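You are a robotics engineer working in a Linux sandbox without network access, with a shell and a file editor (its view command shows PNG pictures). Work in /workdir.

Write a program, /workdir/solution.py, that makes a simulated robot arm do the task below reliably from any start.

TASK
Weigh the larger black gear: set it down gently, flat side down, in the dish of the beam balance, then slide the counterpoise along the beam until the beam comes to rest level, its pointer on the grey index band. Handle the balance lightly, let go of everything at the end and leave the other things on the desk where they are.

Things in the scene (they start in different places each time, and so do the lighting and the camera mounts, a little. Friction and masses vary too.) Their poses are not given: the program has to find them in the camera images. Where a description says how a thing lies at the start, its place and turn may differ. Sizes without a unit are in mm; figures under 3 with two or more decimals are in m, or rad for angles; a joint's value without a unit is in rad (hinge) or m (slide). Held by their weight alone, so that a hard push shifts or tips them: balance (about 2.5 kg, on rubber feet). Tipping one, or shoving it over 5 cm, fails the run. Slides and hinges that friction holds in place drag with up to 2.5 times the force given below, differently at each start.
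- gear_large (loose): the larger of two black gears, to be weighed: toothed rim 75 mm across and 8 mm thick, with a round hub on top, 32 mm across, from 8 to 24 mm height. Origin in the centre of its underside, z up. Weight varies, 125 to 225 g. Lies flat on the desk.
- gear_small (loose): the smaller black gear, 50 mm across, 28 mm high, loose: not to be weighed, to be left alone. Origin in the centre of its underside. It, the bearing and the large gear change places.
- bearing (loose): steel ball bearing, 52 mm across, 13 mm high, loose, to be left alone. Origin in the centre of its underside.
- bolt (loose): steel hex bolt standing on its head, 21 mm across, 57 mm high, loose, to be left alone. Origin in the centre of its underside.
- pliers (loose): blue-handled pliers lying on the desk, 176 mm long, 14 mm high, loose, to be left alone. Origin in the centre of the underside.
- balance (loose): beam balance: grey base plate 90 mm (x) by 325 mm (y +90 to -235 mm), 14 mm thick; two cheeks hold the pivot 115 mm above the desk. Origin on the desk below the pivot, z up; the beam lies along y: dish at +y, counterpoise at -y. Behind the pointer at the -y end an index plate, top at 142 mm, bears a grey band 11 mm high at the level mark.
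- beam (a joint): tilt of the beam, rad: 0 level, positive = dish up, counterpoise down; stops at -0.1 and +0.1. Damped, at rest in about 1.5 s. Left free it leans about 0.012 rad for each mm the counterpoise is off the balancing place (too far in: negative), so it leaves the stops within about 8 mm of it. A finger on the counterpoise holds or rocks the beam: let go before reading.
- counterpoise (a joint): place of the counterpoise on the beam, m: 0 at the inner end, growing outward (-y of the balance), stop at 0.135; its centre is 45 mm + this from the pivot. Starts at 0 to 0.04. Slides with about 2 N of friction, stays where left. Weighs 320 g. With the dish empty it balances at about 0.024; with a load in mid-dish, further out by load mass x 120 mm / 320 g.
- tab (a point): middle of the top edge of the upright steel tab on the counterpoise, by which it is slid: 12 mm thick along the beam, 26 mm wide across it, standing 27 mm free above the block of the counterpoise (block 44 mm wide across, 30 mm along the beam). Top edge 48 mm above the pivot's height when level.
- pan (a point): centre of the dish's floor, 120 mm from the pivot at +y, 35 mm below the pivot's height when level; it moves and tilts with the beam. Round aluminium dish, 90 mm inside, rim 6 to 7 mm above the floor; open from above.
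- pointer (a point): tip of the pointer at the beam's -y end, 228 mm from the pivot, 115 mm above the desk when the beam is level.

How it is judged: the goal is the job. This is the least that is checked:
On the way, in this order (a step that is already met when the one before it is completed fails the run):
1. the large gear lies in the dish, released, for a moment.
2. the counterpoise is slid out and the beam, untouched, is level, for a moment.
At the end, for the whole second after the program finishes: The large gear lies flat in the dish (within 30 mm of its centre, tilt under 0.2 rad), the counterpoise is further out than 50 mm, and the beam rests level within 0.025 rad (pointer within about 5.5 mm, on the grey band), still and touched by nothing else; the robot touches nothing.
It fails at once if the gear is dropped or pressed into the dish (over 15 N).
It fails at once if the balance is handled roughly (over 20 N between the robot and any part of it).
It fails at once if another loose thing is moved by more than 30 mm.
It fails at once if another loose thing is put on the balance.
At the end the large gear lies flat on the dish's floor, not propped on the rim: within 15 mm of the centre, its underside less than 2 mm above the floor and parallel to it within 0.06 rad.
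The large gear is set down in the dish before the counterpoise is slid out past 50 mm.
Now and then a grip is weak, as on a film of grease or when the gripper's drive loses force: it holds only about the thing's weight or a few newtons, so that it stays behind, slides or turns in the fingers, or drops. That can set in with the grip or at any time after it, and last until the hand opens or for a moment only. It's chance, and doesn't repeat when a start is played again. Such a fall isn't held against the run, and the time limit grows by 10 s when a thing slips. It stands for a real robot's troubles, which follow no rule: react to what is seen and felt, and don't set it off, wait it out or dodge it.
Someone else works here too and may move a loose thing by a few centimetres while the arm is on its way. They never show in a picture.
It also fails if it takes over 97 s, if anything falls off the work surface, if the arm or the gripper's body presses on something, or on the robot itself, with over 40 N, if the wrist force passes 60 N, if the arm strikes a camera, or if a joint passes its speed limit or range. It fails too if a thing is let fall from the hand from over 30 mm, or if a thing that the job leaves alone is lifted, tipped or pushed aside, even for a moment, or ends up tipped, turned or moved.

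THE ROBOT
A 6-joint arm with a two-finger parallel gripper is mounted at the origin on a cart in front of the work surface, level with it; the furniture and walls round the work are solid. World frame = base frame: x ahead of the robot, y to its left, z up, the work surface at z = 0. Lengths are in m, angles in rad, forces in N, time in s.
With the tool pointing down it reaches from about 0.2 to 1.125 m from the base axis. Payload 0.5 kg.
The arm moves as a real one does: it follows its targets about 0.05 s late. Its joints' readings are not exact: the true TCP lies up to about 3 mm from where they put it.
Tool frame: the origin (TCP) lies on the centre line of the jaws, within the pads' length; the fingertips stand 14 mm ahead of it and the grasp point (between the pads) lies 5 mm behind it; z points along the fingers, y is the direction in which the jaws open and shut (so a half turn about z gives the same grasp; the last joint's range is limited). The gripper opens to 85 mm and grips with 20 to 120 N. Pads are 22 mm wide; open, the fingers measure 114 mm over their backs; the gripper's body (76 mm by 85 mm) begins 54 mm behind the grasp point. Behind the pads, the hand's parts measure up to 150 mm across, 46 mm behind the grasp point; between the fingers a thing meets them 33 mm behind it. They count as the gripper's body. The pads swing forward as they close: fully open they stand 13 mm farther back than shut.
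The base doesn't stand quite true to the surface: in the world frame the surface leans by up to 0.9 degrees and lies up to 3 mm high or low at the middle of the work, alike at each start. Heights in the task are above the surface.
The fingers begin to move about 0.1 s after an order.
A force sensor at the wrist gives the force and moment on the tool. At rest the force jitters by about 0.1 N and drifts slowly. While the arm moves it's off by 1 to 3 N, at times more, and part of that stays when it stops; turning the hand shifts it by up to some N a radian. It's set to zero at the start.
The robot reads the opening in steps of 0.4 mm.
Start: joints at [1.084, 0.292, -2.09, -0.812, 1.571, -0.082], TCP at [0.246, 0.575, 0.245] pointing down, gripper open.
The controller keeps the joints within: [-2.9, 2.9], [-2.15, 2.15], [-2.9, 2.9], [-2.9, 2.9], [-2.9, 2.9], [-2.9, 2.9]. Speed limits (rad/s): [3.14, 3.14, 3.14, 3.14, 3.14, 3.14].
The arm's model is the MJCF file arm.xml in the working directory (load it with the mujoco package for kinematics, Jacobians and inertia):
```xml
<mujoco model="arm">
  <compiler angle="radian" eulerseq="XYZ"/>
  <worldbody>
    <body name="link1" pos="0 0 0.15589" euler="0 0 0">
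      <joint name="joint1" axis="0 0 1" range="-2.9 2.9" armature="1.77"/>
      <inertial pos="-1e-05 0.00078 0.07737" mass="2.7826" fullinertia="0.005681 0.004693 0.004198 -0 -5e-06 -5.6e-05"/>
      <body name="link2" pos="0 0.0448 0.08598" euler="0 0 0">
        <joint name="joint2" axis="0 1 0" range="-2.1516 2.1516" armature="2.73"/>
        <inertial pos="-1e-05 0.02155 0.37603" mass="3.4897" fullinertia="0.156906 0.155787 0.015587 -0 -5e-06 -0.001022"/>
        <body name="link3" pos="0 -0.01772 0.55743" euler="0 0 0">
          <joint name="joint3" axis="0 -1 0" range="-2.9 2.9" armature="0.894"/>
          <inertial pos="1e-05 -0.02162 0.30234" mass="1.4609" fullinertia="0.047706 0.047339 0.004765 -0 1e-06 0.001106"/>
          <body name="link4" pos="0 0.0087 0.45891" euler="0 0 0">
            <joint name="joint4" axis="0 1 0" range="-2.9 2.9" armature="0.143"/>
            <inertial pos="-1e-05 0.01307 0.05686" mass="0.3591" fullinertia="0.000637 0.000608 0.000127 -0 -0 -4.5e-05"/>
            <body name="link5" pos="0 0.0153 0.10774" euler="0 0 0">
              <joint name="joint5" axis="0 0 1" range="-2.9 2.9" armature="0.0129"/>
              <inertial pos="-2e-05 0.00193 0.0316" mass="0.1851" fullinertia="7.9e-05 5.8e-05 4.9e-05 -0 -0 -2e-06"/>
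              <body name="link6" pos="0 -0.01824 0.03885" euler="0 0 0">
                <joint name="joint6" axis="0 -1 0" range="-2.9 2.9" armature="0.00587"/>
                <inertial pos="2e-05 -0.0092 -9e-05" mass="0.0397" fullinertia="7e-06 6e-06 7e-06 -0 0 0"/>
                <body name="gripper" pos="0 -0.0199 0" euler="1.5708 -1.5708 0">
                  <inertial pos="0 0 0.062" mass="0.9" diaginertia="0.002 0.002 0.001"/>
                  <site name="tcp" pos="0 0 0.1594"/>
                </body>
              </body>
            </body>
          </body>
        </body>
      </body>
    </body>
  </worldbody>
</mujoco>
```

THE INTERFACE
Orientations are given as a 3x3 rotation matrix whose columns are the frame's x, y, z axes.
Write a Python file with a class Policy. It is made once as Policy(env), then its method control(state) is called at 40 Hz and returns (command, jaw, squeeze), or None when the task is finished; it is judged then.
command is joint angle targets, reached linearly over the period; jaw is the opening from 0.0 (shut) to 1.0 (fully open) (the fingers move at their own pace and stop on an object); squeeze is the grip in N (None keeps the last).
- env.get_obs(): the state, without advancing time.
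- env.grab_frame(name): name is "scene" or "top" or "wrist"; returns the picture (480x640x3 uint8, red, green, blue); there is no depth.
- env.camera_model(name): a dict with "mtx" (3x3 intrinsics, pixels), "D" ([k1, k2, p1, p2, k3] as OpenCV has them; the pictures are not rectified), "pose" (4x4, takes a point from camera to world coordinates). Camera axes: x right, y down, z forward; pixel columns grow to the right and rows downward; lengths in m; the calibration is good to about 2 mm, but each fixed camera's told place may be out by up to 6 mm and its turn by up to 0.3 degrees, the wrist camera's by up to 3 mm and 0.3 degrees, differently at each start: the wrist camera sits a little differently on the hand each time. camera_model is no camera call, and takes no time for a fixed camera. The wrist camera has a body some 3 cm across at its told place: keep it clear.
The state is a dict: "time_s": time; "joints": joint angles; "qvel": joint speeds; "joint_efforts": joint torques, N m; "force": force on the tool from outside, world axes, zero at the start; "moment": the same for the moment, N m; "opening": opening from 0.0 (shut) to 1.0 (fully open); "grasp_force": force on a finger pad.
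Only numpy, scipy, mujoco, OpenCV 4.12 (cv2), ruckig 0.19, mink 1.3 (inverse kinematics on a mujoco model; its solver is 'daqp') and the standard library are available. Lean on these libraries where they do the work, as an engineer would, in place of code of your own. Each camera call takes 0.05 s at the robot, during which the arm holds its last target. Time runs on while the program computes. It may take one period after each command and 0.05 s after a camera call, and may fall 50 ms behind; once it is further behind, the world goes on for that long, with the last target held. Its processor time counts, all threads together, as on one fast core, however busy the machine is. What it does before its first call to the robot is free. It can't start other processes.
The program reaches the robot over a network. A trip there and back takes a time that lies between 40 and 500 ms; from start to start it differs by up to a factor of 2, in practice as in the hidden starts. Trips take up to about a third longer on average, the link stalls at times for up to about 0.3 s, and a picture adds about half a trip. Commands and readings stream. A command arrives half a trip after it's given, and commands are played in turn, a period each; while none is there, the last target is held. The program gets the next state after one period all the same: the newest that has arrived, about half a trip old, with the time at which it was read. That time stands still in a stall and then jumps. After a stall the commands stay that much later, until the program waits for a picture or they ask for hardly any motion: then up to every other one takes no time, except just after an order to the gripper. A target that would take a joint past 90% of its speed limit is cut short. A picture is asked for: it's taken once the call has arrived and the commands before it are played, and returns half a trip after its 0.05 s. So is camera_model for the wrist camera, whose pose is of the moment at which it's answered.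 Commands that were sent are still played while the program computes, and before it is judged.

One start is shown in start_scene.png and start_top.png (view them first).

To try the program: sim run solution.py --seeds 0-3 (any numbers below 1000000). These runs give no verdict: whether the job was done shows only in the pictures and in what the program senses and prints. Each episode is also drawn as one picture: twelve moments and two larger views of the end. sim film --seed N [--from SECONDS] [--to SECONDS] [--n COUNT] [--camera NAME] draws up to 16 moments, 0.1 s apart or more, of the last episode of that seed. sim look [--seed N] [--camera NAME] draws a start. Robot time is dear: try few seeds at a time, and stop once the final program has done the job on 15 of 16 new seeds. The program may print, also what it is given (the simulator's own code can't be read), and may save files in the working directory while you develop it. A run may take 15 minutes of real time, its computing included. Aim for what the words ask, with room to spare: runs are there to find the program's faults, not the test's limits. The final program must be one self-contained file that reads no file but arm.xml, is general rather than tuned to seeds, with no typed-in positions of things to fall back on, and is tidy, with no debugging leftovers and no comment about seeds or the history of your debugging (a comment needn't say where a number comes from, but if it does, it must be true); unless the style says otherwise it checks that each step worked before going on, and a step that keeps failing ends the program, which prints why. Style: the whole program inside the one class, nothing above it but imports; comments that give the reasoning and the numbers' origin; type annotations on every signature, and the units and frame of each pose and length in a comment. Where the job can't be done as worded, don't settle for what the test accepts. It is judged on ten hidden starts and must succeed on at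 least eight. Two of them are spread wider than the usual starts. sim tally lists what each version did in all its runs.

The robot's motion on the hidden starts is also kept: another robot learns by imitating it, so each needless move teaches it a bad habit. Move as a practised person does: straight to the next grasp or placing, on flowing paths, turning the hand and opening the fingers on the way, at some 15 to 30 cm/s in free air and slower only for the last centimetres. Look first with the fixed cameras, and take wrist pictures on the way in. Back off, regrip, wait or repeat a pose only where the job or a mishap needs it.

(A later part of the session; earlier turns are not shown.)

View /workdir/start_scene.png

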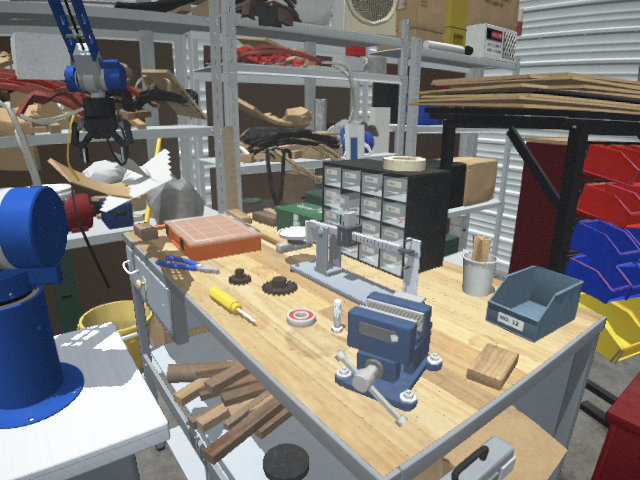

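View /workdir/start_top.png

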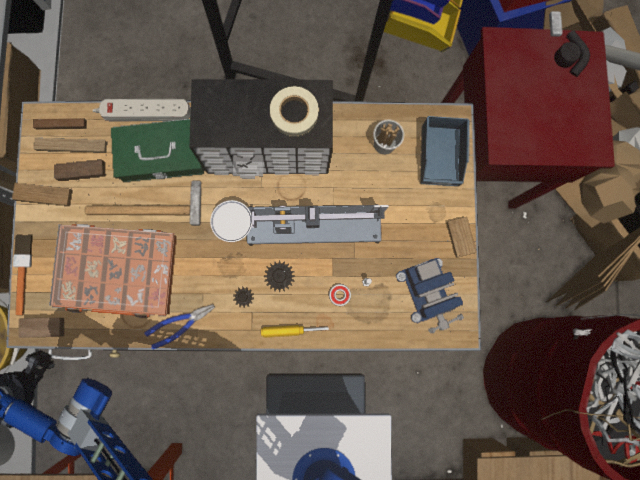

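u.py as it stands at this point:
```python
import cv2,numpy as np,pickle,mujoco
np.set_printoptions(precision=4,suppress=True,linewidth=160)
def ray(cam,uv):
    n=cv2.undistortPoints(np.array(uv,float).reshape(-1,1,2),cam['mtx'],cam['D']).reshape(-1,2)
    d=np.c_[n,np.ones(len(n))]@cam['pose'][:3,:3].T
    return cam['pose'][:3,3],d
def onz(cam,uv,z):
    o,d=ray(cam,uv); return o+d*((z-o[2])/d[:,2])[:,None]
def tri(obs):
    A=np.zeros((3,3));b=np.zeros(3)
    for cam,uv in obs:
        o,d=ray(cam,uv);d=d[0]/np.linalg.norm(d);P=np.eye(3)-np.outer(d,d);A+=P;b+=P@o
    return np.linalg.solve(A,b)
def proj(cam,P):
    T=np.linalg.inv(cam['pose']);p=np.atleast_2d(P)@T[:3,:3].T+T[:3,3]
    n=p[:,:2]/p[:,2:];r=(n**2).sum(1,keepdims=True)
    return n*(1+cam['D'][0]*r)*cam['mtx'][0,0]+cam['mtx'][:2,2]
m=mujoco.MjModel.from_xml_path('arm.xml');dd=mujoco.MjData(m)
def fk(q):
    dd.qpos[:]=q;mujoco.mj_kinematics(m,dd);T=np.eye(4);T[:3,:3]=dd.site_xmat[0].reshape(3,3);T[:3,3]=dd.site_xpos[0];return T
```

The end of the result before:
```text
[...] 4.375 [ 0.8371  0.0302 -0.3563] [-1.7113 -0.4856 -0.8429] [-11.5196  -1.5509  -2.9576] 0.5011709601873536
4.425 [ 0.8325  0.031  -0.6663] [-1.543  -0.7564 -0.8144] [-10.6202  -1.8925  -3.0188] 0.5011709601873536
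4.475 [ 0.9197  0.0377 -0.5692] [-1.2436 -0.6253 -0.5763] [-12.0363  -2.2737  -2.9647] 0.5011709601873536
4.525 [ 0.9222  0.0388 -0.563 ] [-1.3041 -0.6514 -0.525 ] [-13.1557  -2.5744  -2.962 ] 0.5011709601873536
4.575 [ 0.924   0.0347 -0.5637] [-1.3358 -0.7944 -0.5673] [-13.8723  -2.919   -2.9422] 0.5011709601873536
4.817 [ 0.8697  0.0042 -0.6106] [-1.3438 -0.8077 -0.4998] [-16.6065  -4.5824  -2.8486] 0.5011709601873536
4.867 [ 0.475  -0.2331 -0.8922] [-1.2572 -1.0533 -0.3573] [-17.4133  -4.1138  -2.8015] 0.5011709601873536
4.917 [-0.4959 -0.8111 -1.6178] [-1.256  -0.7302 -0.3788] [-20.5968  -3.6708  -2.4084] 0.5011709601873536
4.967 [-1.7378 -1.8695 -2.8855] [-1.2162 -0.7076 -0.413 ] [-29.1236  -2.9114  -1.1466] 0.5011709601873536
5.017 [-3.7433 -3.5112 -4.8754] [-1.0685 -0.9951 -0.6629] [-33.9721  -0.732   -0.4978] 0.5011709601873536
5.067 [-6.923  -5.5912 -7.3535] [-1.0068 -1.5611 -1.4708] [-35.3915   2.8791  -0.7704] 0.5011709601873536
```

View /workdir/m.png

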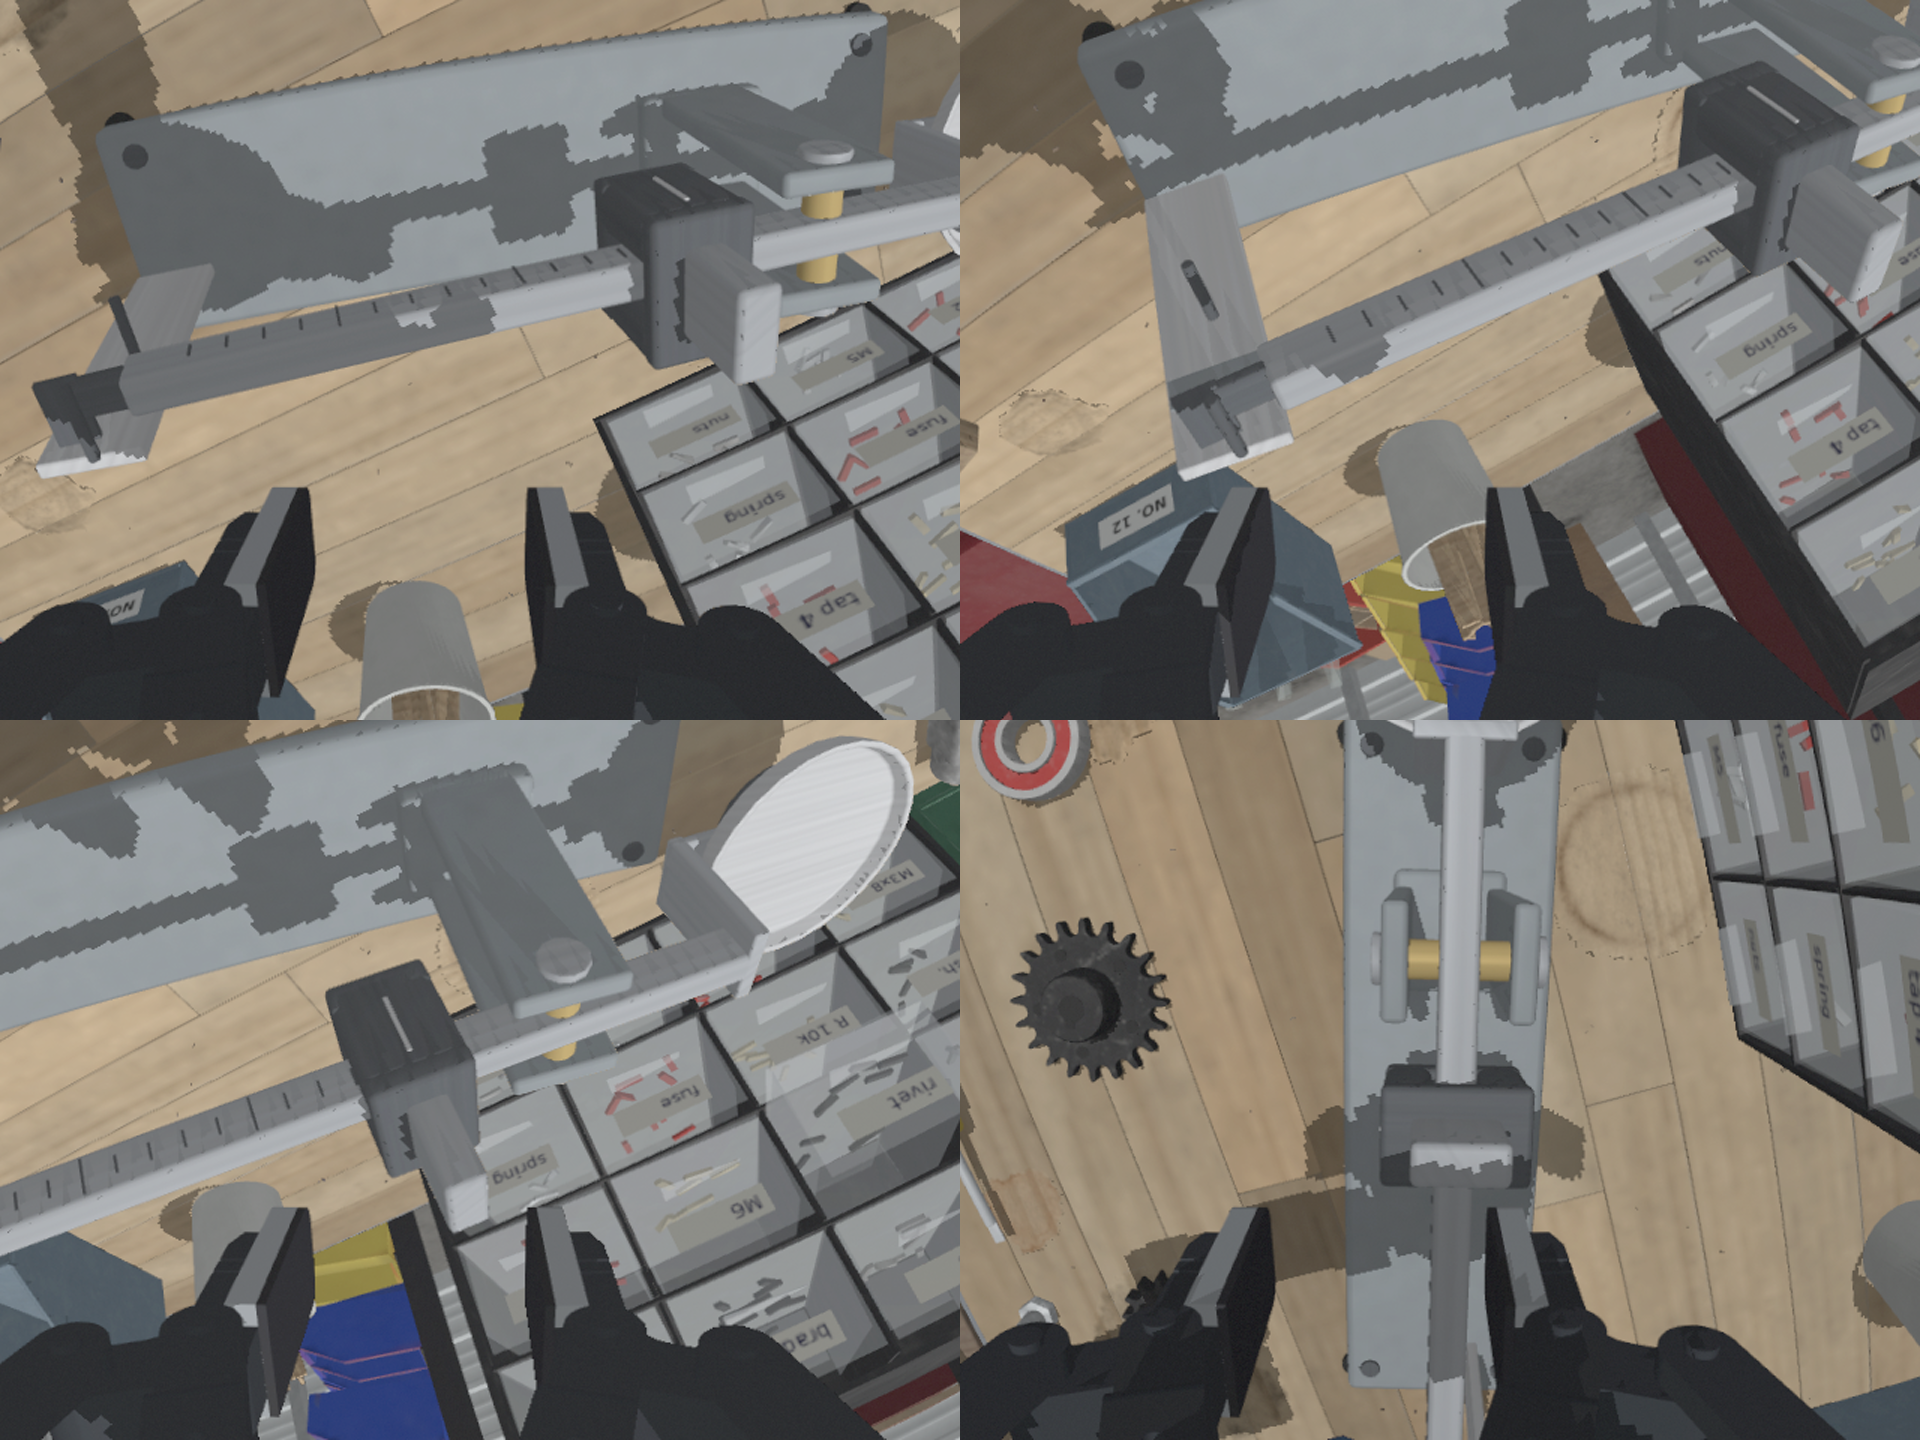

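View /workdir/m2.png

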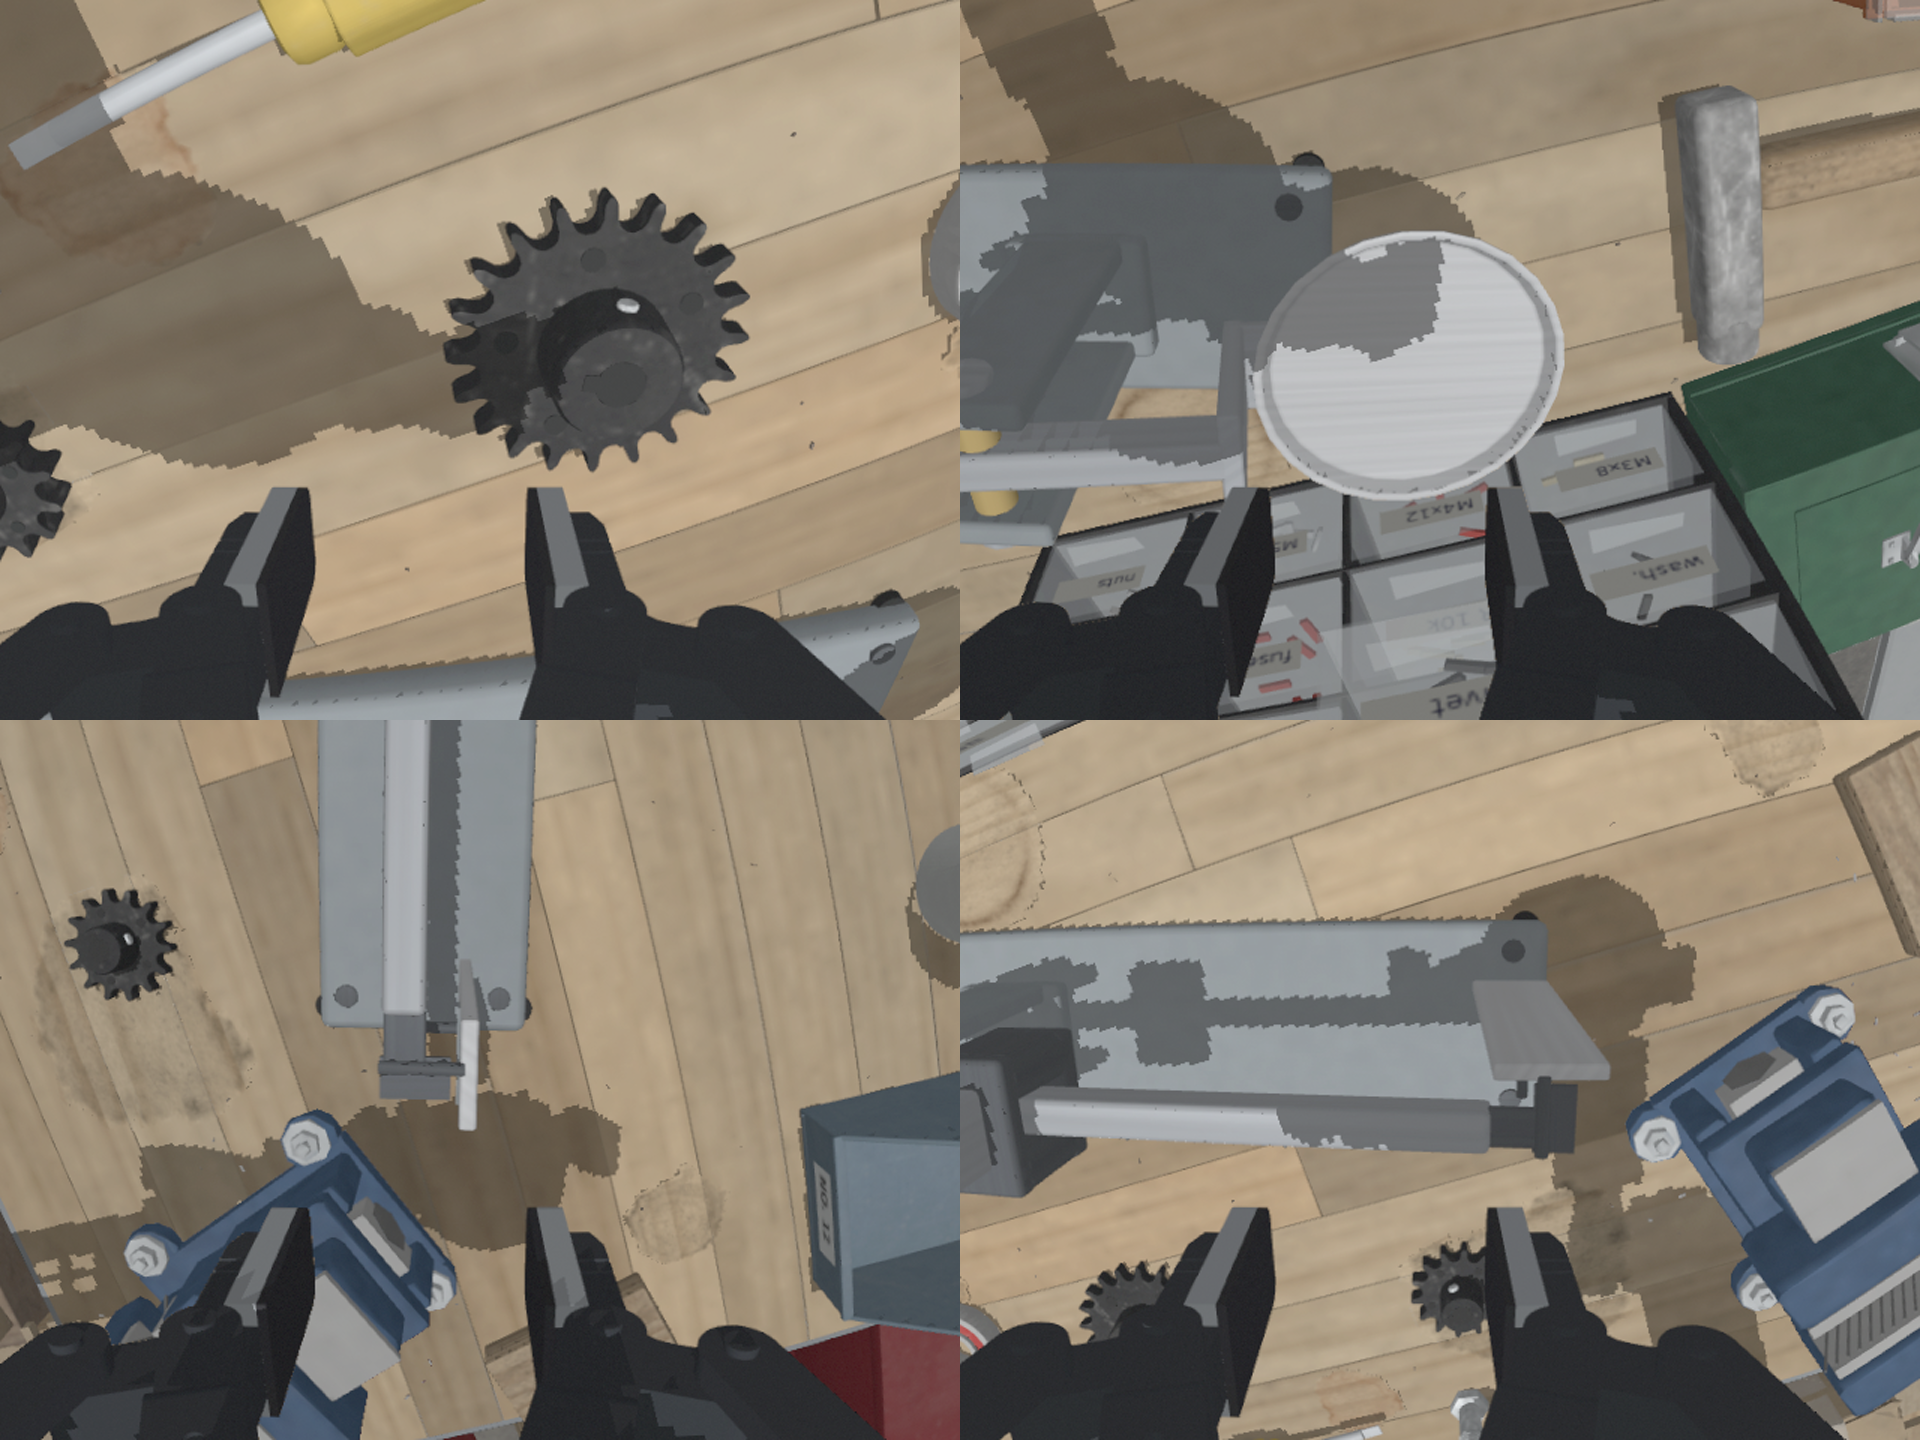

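```bash
cd /workdir; cat > t1.py <<'E'
from u import *
from scipy.spatial.transform import Rotation as Ro
p,l=pickle.load(open('d/views.pkl','rb'))
def o(i,x,y): return (p[i][1],((x%960)/1.5-.17,(y%720)/1.5-.17))
A=tri([o(5,135,157),o(7,1129,74),o(12,346,996)]);B=tri([o(5,861,44),o(3,1288,207),o(11,1372,743),o(1,882,653)]);C=tri([o(12,498,998),o(13,1513,950)]);D=tri([o(11,1533,748),o(8,633,851)])
print(A,B,C,D,np.linalg.norm(A-B),np.linalg.norm(A-C))
y=(B-A)/np.linalg.norm(B-A);yaw=np.arctan2(-y[0],y[1]);R=Ro.from_euler('z',yaw).as_matrix();O=(A+B+C+D)/4+R@[0,.0725,-.014];print(yaw,O)
f=lambda n,*a:print(n,(tri(a)-O)@R*1000)
f('cheek top near -y',o(5,783,178),o(8,515,1003),o(11,1381,1020))
f('cheek top near +y',o(5,892,162),o(8,632,973),o(11,1382,903))
f('cap',o(5,826,151),o(8,565,959),o(7,1897,50))
f('plate top -y',o(5,38,470),o(7,1181,474),o(12,467,1129),o(13,1608,1072))
f('plate top +y',o(5,146,454),o(7,1292,436),o(12,469,1021),o(13,1494,1072))
f('bar end top far',o(5,133,414),o(7,1287,405),o(12,424,1014),o(13,1489,1112))
f('bar end top near',o(5,122,388),o(7,1274,380),o(12,385,1014),o(13,1488,1152))
f('ptr tip near',o(5,33,385),o(7,1170,398),o(12,380,1098),o(13,1574,1152))
f('ptr tip far',o(5,48,431),o(12,449,1098),o(13,1577,1088))
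f('tab top -y near',o(5,739,290),o(8,447,1188),o(7,1855,244))
f('block bottom -y near',o(5,596,181),o(8,326,990),o(7,1686,90))
f('block top -y far',o(5,655,368),o(8,391,1177),o(7,1755,275))
f('hanger top near',o(8,765,936),o(3,1235,420))
E
python3 t1.py
```

```text
[ 0.5146 -0.1272  0.0154] [0.6015 0.1551 0.0123] [ 0.5774 -0.1448  0.0219] [0.6633 0.1351 0.015 ] 0.2953843255649565 0.06546525781996441
-0.2984462145711398 [0.6105 0.0739 0.0021]
cheek top near -y [-21.6619 -15.584  122.0747]
cheek top near +y [-22.0094  18.4554 122.0424]
cap [-23.5291   2.8591 110.7812]
plate top -y [  18.0732 -231.965   141.4234]
plate top +y [  18.1326 -200.5501  141.3699]
bar end top far [   6.028  -199.1926  140.5547]
bar end top near [  -4.4821 -198.9624  141.9389]
ptr tip near [  -6.6359 -224.4366  137.5954]
ptr tip far [  11.5871 -225.5888  136.4369]
tab top -y near [ -8.606  -47.1029 161.5699]
block bottom -y near [-19.7891 -63.4821  97.9024]
block top -y far [ 21.5945 -59.2266 138.2027]
hanger top near [-11.5025  70.652  111.262 ]
```

```bash
cd /workdir; cat > vis.py <<'E'
import cv2, mujoco, numpy as np
from scipy.spatial.transform import Rotation
class V:
    BOXES = [
        ("balance", 0, -45, 45, -235, 90, 0, 14),
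        ("balance", 0, -22, -15, -17, 17, 14, 123),
        ("balance", 0, 15, 22, -17, 17, 14, 123),
        ("balance", 0, 16, 20, -235, -202, 14, 142),
        ("beam", 0, -6, 6, -203, 66, -7, 7),
        ("beam", 0, -6, 6, -218, -203, -2, 2),
        ("beam", 0, -7, 12, -228, -218, -2, 2),
        ("beam", 0, -15, 15, 65, 71, -42, 7),
        ("poise", 0, -22, 22, -15, 15, -21, 21),
        ("poise", 0, -13, 13, -6, 6, 21, 48),
    ]
    DISH=[48,-39,-28.5]
    BEVEL=0.0015
    def build(self):
        geoms = {"balance": "", "beam": "", "poise": ""}
        rows = []
        eye = np.eye(3)
        for k,(body, _, *span) in enumerate(self.BOXES):
            span = np.reshape(span, (3, 2)) / 1000
            mid, half = span.mean(1), np.ptp(span, axis=1) / 2
            geoms[body] += '<geom type="box" pos="%g %g %g" size="%g %g %g"/>' % (*mid, *half)
            for axis in range(3):
                n = max(1, round(half[axis] / 0.004))
                for a in (eye[axis - 1], -eye[axis - 1]):
                    for b in (eye[axis - 2], -eye[axis - 2]):
                        for u in (np.arange(n) + 0.5) / n * 2 - 1:
                            rows.append((list(geoms).index(body) + 1, mid + half * (a + b + u * eye[axis]), eye[axis], a, b,k))
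        r,lo,hi=np.array(self.DISH)/1000
        geoms["beam"] += f'<geom type="cylinder" pos="0 0.12 {(lo+hi)/2}" size="{r} {(hi-lo)/2}"/>'
        for a in np.arange(48) * np.pi / 24:
            out = np.array([np.cos(a), np.sin(a), 0])
            for z, up in ((lo, -eye[2]), (hi, eye[2])):
                rows.append((2, r * out + [0, 0.12, z], np.cross(eye[2], out), out, up,99))
        self.edges = [np.array(c) for c in zip(*rows)]
        self.scene = mujoco.MjModel.from_xml_string(f"""<mujoco><worldbody><body name="balance">
            <joint type="slide" axis="1 0 0"/><joint type="slide" axis="0 1 0"/><joint type="slide" axis="0 0 1"/>
            <joint axis="1 0 0"/><joint axis="0 1 0"/><joint axis="0 0 1"/>{geoms['balance']}
            <body name="beam" pos="0 0 0.115"><joint axis="1 0 0"/>{geoms['beam']}
            <body name="poise" pos="0 -0.045 0"><joint type="slide" axis="0 -1 0"/>{geoms['poise']}</body></body></body>
            </worldbody></mujoco>""")
        self.sd=mujoco.MjData(self.scene)
    def project(self,cam,P):
        p=(P-cam['pose'][:3,3])@cam['pose'][:3,:3]
        n=p[...,:2]/p[...,2:];r=np.minimum((n**2).sum(-1,keepdims=True),1.5)
        return n*(1+cam['D'][0]*r)*cam['mtx'][0,0]+cam['mtx'][:2,2]
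    def place(self,b,body,pts):
        self.sd.qpos[:]=b;mujoco.mj_kinematics(self.scene,self.sd)
        return self.sd.xpos[body]+np.einsum('nij,nj->ni',self.sd.xmat[body].reshape(-1,3,3),pts)
    def outline(self,cam,b,wrist):
        body,p,t,n1,n2,k=self.edges
        eye=cam['pose'][:3,3]
        sight=self.place(b,body,p)-eye
        v=np.einsum('nji,nj->ni',self.sd.xmat[body].reshape(-1,3,3),sight)
        ok=(v*n1).sum(1)*(v*n2).sum(1)<0
        n=np.cross(t,v);n/=np.linalg.norm(n,axis=1,keepdims=True);n*=np.sign((n*(n1+n2)).sum(1))[:,None]
        body,p,t,n,n1,n2,k=[x[ok] for x in (body,p,t,n,n1,n2,k)]
        sight=self.place(b,body,p+0.0005*n)-eye
        far=np.linalg.norm(sight,axis=1)
        hit=np.array([mujoco.mj_ray(self.scene,self.sd,eye,s,None,1,-1,None) for s in sight/far[:,None]])
        p=p+self.BEVEL*(n-n1-n2)*(k!=99)[:,None]
        uv=self.project(cam,self.place(b,body,p))
        ok=((hit<0)|(hit>far+.004))&(uv>5).all(1)&(uv<[635,325 if wrist else 475]).all(1)
        return body[ok],p[ok],t[ok],k[ok],n1[ok],n2[ok],n[ok]
    def measure(self,img,cam,b,body,p,t,reach):
        uv=self.project(cam,self.place(b,body,p))
        al=self.project(cam,self.place(b,body,p+0.003*t))-uv
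        nm=al[:,::-1]*[1,-1]/np.linalg.norm(al,axis=1,keepdims=True)
        off=np.arange(-reach-2,reach+3)
        g=(uv[:,None,None]+np.linspace(-1,1,5)[:,None,None]*al[:,None,None]+off[:,None]*nm[:,None,None]).astype('f4')
        pr=cv2.remap(img,g.reshape(-1,len(off),2),None,cv2.INTER_LINEAR,borderMode=cv2.BORDER_REPLICATE).reshape(len(uv),5,-1,3).mean(1)
        e=np.linalg.norm(pr[:,2:]-pr[:,:-2],axis=2)
        l,m,r=e[:,:-2],e[:,1:-1],e[:,2:]
        s=m/(m+0.6)*((m>=l)&(m>r))*np.exp(-(off[2:-2]/reach)**2)
        i=np.arange(len(uv)),s.argmax(1)
        d=off[2:-2][i[1]]+0.5*(l[i]-r[i])/np.minimum(l[i]-2*m[i]+r[i],-1e-6)*(s[i]>0)
        return uv,nm,d,np.where(s[i]>0,m[i]**2/(m[i]**2+0.25),0)
    def prep(self,im):
        s=cv2.GaussianBlur(np.sqrt(im.astype('f4')),(0,0),0.7)
        return cv2.transform(s,np.array([[1/3,1/3,1/3],[1.5,0,-1.5],[-.75,1.5,-.75]]))
    def refine(self,img,cam,b0,sig,wrist,reaches=(10,7,5,3,3,2)):
        b=b0.copy()
        for reach in reaches:
            body,p,t,*_=self.outline(cam,b,wrist)
            uv,nm,d,w=self.measure(img,cam,b,body,p,t,reach)
            J=np.stack([((self.project(cam,self.place(b+e,body,p))-uv)*nm).sum(1)/1e-5 for e in np.eye(8)*1e-5],1)
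            x=np.zeros(8)
            for _ in range(5):
                W=w/(1+((d-J@x)/(0.3*reach))**2)
                x=np.linalg.solve(J.T@(J*W[:,None])+np.diag(sig**-2.),J.T@(W*d)+(b0-b)/sig**2)
            b+=x
        return b,np.mean((abs(d-J@x)<1)*w)
    def draw(self,im,cam,b,wrist,z=1.5):
        body,p,t,*_=self.outline(cam,b,wrist)
        o=cv2.resize(((im[:,:,::-1]/255.)**.65*255).astype('u1'),None,fx=z,fy=z,interpolation=cv2.INTER_CUBIC)
        for u in (self.project(cam,self.place(b,body,p))+.5)*z-.5: cv2.circle(o,tuple(np.round(u*16).astype(int)),20,(0,0,255),-1,cv2.LINE_AA,4)
        return o
E
cat > t2.py <<'E'
from u import *
from vis import V
p,l=pickle.load(open('d/views.pkl','rb'))
v=V();v.BOXES=[list(x) for x in v.BOXES];v.build()
idx=[2,3,4,5,7,8,9,10,11,12,13]
b0=np.array([.611,.0755,.001,0,0,-.298,-.1,.008]);sig=np.array([.005,.005,.005,.01,.01,.02,1e-4,.005])
B={i:v.refine(v.prep(p[i][0]),p[i][1],b0,sig,1)[0] for i in idx}
nb=len(v.BOXES);ND=nb*6+3
for it,reach in enumerate((7,7,5,5,4,3,3,2,2,2)):
    rows=[];D=[];Wt=[];N=ND+8*len(idx)
    for j,i in enumerate(idx):
        cam=p[i][1];b=B[i];body,P,t,k,n1,n2,n=v.outline(cam,b,1)
        uv,nm,d,w=v.measure(v.prep(p[i][0]),cam,b,body,P,t,reach)
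        J=np.zeros((len(d),N))
        J[:,ND+8*j:ND+8*j+8]=np.stack([((v.project(cam,v.place(b+e,body,P))-uv)*nm).sum(1)/1e-5 for e in np.eye(8)*1e-5],1)
        for nn in (n1,n2):
            g=((v.project(cam,v.place(b,body,P+nn*1e-5))-uv)*nm).sum(1)/1e-2
            for a in range(len(d)):
                ax=abs(nn[a]).argmax();s=np.sign(nn[a,ax])
                if k[a]!=99: J[a,k[a]*6+ax*2+(s>0)]+=g[a]*s
                elif ax==2: J[a,nb*6+1+(s>0)]+=g[a]*s
                else: J[a,nb*6]+=g[a]
        rows.append(J);D.append(d);Wt.append(w)
    J=np.vstack(rows);d=np.concatenate(D);w=np.concatenate(Wt)
    pr=np.full(ND,1/2.**2); 
    for q in (0,1,2,3,5,8*6,8*6+1,8*6+2,8*6+3,8*6+5,54,55,56,57,59,3*6+5): pr[q]=1/.03**2
    for q in (10,16,22,58):pr[q]=1e6
    H=np.diag(np.r_[pr,np.tile([1,1,1,1,1,1,1e9,1],len(idx))]).astype(float)
    C=np.kron(np.eye(len(idx))-1/len(idx),np.diag(1/np.array([.0005,.0005,.0005,.001,.001,.001,1,.0001])**2));H[ND:,ND:]+=C
    cur=np.concatenate([B[i] for i in idx]);x=np.zeros(N)
    for _ in range(5):
        W=w/(1+((d-J@x)/(.3*reach))**2);x=np.linalg.solve(J.T@(J*W[:,None])+H,J.T@(W*d)-np.r_[np.zeros(ND),C@cur])
    for k in range(nb): v.BOXES[k][2:]=list(np.array(v.BOXES[k][2:])+x[k*6:k*6+6])
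    v.DISH=np.array(v.DISH)+x[nb*6:ND]
    for j,i in enumerate(idx): B[i]=B[i]+x[ND+8*j:ND+8*j+8]
    v.build();print(np.median(abs(d)))
for b in v.BOXES: print(b[0],np.round(b[2:],1))
print(v.DISH)
for i in idx: print(i,B[i]); 
for i in idx: print(i,*v.refine(v.prep(p[i][0]),p[i][1],B[i]+[.002,-.002,.001,0,0,0.005,.02,0],np.array([.005,.005,.005,.003,.003,.02,.1,.005]),1))
im=[v.draw(p[i][0],p[i][1],B[i],1) for i in (3,5,7,8,11,12)]
cv2.imwrite('m.png',np.vstack([np.hstack(im[i:i+2])[:520] for i in (0,2,4)]))
E
python3 t2.py
```

View /workdir/m.png

```text
0.49676623940467834
0.29322466254234314
0.2916526347398758
0.26807907223701477
0.2585829496383667
0.24563297629356384
0.22919417917728424
0.21339717507362366
0.19943463802337646
0.20231688022613525
balance [ -44.7   44.8 -234.9   89.8    2.5   13.8]
balance [-22.9 -15.3 -18.   17.7  14.  125.8]
balance [ 15.2  23.  -17.9  17.6  14.  125.7]
balance [  15.2   20.8 -234.9 -203.    14.   142.1]
beam [  -5.6    5.6 -203.7   66.    -7.1    9. ]
beam [  -5.4    6.  -218.  -203.    -2.1    3.4]
beam [  -6.6   13.5 -228.1 -216.2   -1.7    3.1]
beam [-15.2  14.9  63.   69.1 -43.2   9.5]
poise [-21.9  21.9 -14.9  14.9 -20.1  21. ]
poise [-13.   13.   -6.    6.   21.   48.1]
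[ 48.6357 -28.183  -28.0946]
2 [ 0.6122  0.0736 -0.001  -0.0181  0.0082 -0.2971 -0.1     0.0051]
3 [ 0.6117  0.0738 -0.0011 -0.0179  0.0083 -0.2973 -0.1     0.0051]
4 [ 0.6113  0.0736 -0.0022 -0.0187  0.0089 -0.2971 -0.1     0.0051]
5 [ 0.611   0.0738 -0.0025 -0.0185  0.0085 -0.2975 -0.1     0.005 ]
7 [ 0.6103  0.0738 -0.0039 -0.0163  0.009  -0.299  -0.1     0.0051]
8 [ 0.6117  0.0736 -0.0017 -0.0172  0.0084 -0.2992 -0.1     0.0051]
9 [ 0.6108  0.0734 -0.0011 -0.0173  0.0082 -0.2981 -0.1     0.0051]
10 [ 0.6113  0.0719 -0.0012 -0.0168  0.0083 -0.2979 -0.1     0.0051]
11 [ 0.6104  0.0727 -0.0018 -0.0171  0.0087 -0.2971 -0.1     0.0051]
12 [ 0.6104  0.0735 -0.0022 -0.0169  0.0086 -0.2979 -0.1     0.0051]
13 [ 0.609   0.0743 -0.0015 -0.017   0.0076 -0.2973 -0.1     0.0051]
2 [ 0.6124  0.0736 -0.0009 -0.0198  0.0061 -0.2957 -0.1001  0.0054] 0.8272645
3 [ 0.6116  0.0738 -0.0006 -0.0194  0.0068 -0.2967 -0.102   0.0051] 0.81209546
4 [ 0.6112  0.0734 -0.0022 -0.0216  0.0097 -0.2977 -0.0988  0.0052] 0.8404196
5 [ 0.6111  0.0737 -0.0029 -0.0196  0.0088 -0.298  -0.1013  0.0047] 0.7926291
7 [ 0.6104  0.0738 -0.0044 -0.0158  0.0116 -0.3006 -0.1011  0.0048] 0.8385816
8 [ 0.6118  0.0736 -0.0018 -0.019   0.0085 -0.3018 -0.0993  0.0052] 0.8634701
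9 [ 0.6105  0.0734 -0.0009 -0.0189  0.0074 -0.3014 -0.1003  0.0054] 0.82141745
10 [ 0.6114  0.0719 -0.0006 -0.0168  0.0085 -0.2967 -0.1034  0.0051] 0.81092167
11 [ 0.6103  0.0726 -0.0022 -0.0171  0.0093 -0.2952 -0.097   0.0053] 0.6240498
12 [ 0.6099  0.0735 -0.0038 -0.0154  0.0091 -0.2957 -0.1062  0.0051] 0.8424713
13 [ 0.6087  0.0747 -0.0016 -0.0144  0.0054 -0.2948 -0.1009  0.0054] 0.8645061
```

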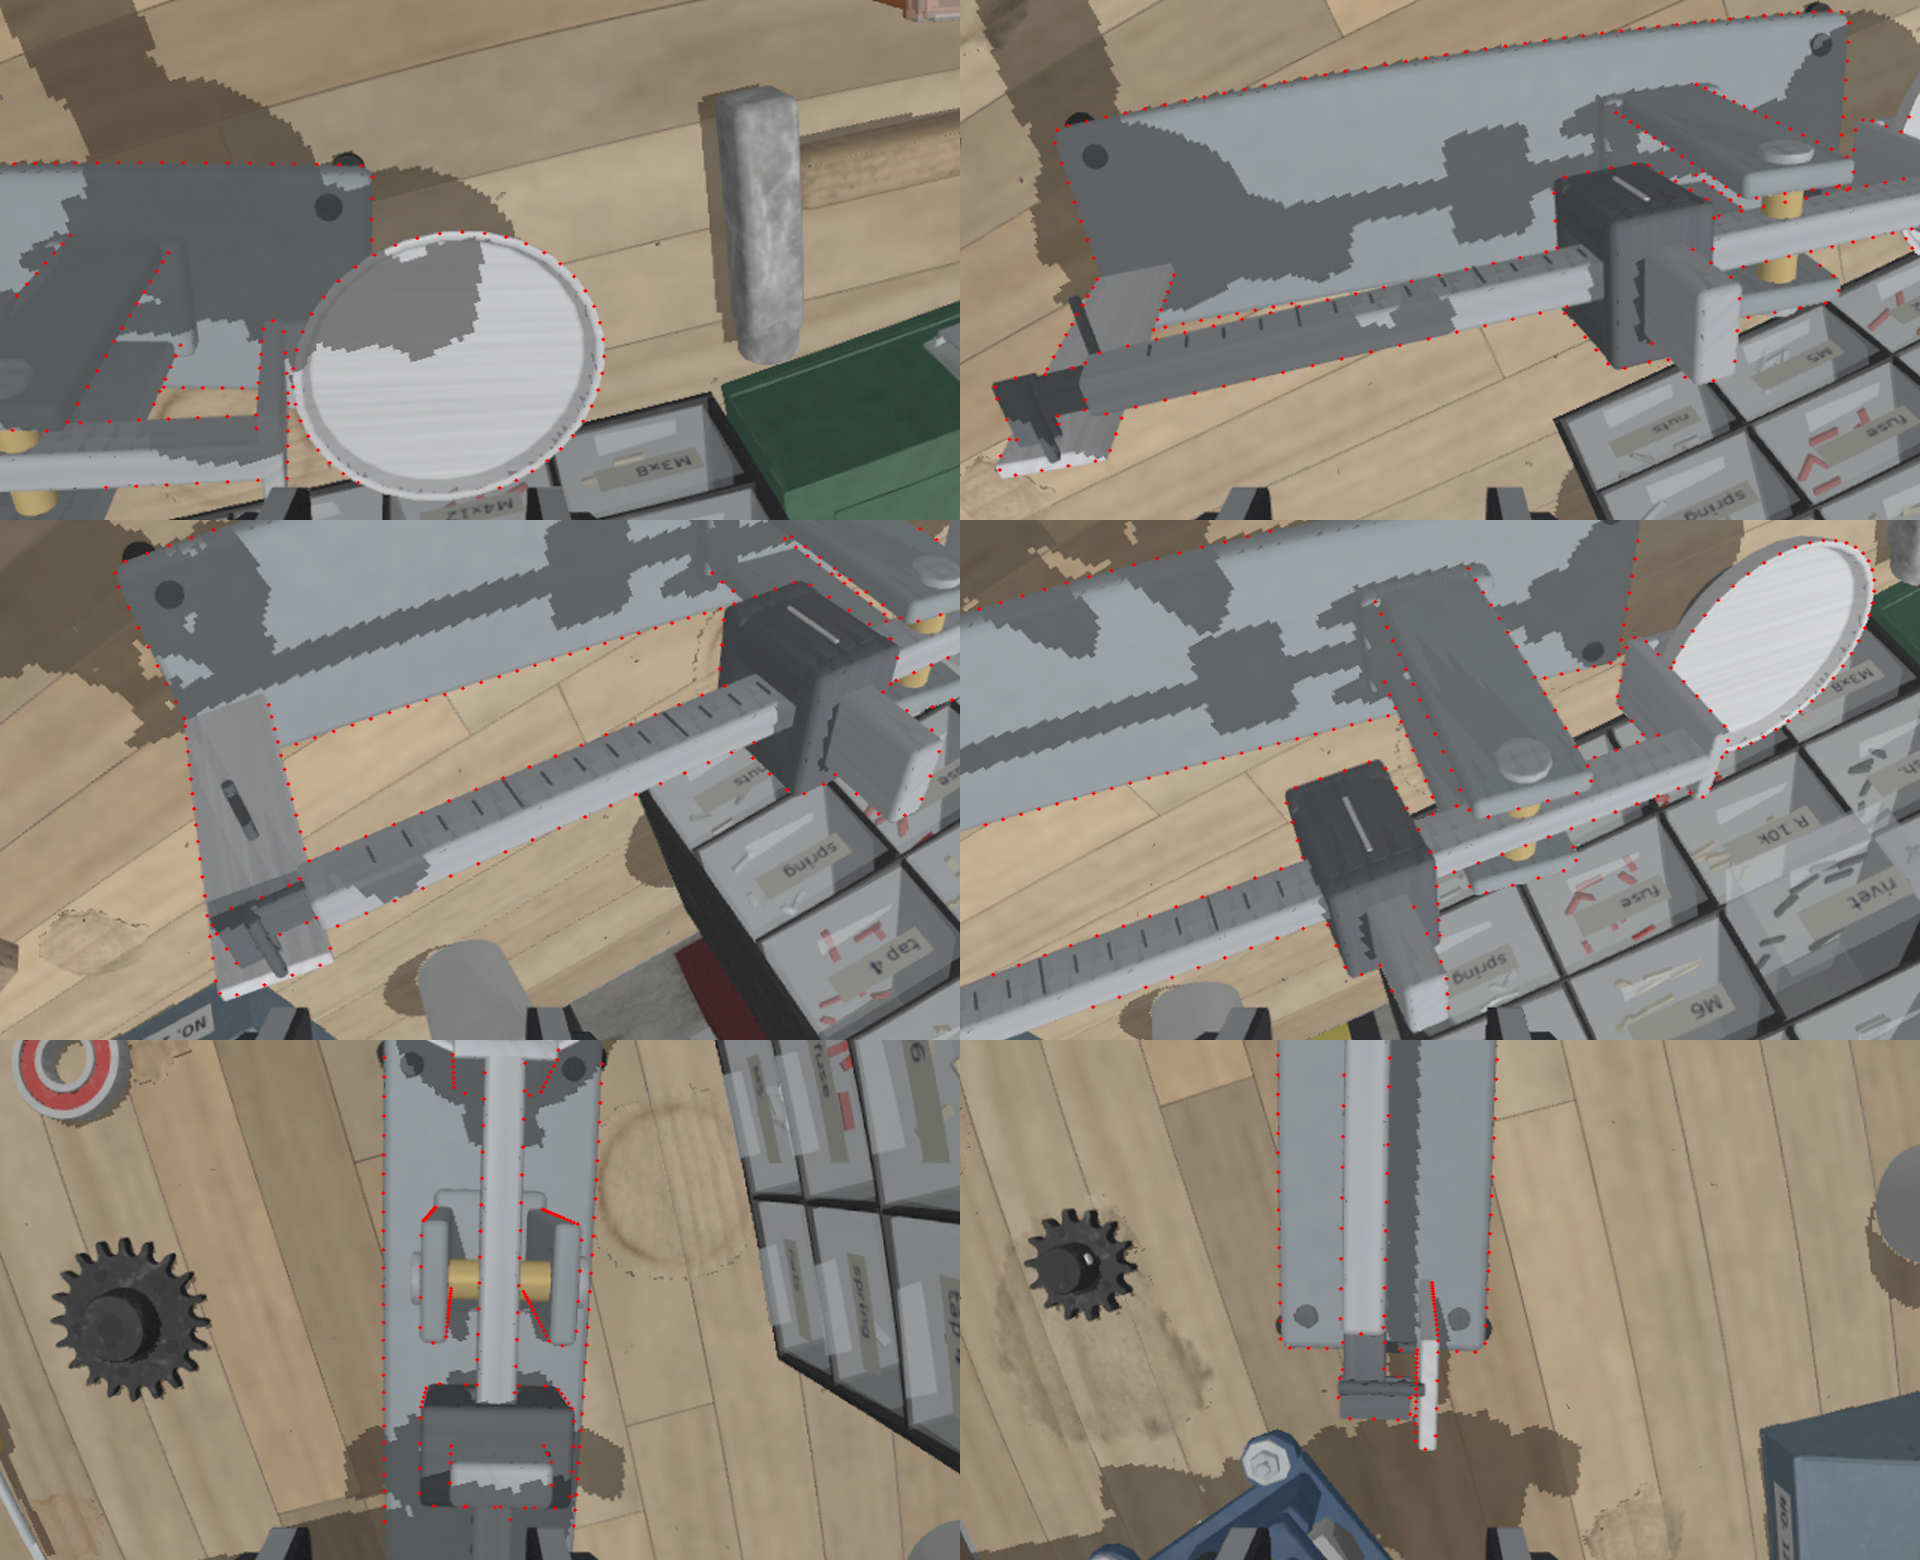

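```bash
cd /workdir; python3 -c "
from u import *
p,l=pickle.load(open('d/views.pkl','rb'))
print(tri([(p[12][1],(870/1.5,(1395-720)/1.5)),(p[13][1],(1830/1.5-640,(1165-720)/1.5))]))
im,cam,_=p[1]
c=onz(cam,[(597/1.5,335/1.5)],.004)[0]
a=np.arange(360)*np.pi/180
for r in (.031,.033,.035,.037):
  uv=proj(cam,c+r*np.c_[np.cos(a),np.sin(a),0*a]).astype(int);s=im[uv[:,1],uv[:,0],0];f=abs(np.fft.rfft(s));print(r,f[5:].argmax()+5,f[5:].max()/180,s.mean())
print(im[230:240:3,330:345:4].reshape(-1,3),im[190,420],im[200,200],p[3][0][150,200])
d=pickle.load(open('d/s1.pkl','rb'));T=d['top'][1];S=d['scene'][1]
cv2.imwrite('m.png',np.hstack([cv2.resize(d['top'][0][220:340,380:500,::-1],None,fx=6,fy=6),cv2.resize(d['scene'][0][270:390,325:445,::-1],None,fx=6,fy=6)]))
"
```

View /workdir/m.png

```text
[ 0.6037 -0.1416  0.2941]
0.031 19 23.03545584378102 49.394444444444446
0.033 19 36.14259588430761 59.766666666666666
0.035 20 49.00720501582092 76.875
0.037 20 33.09752794054021 108.8638888888889
[[19 19 19]
 [18 19 19]
 [18 18 17]
 [17 18 18]
 [21 21 21]
 [17 18 18]
 [17 19 20]
 [20 20 21]
 [22 21 22]
 [20 22 20]
 [22 22 22]
 [23 23 23]
 [21 21 21]
 [22 21 22]
 [21 21 21]
 [22 22 21]] [38 39 39] [73 63 48] [51 54 56]
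```

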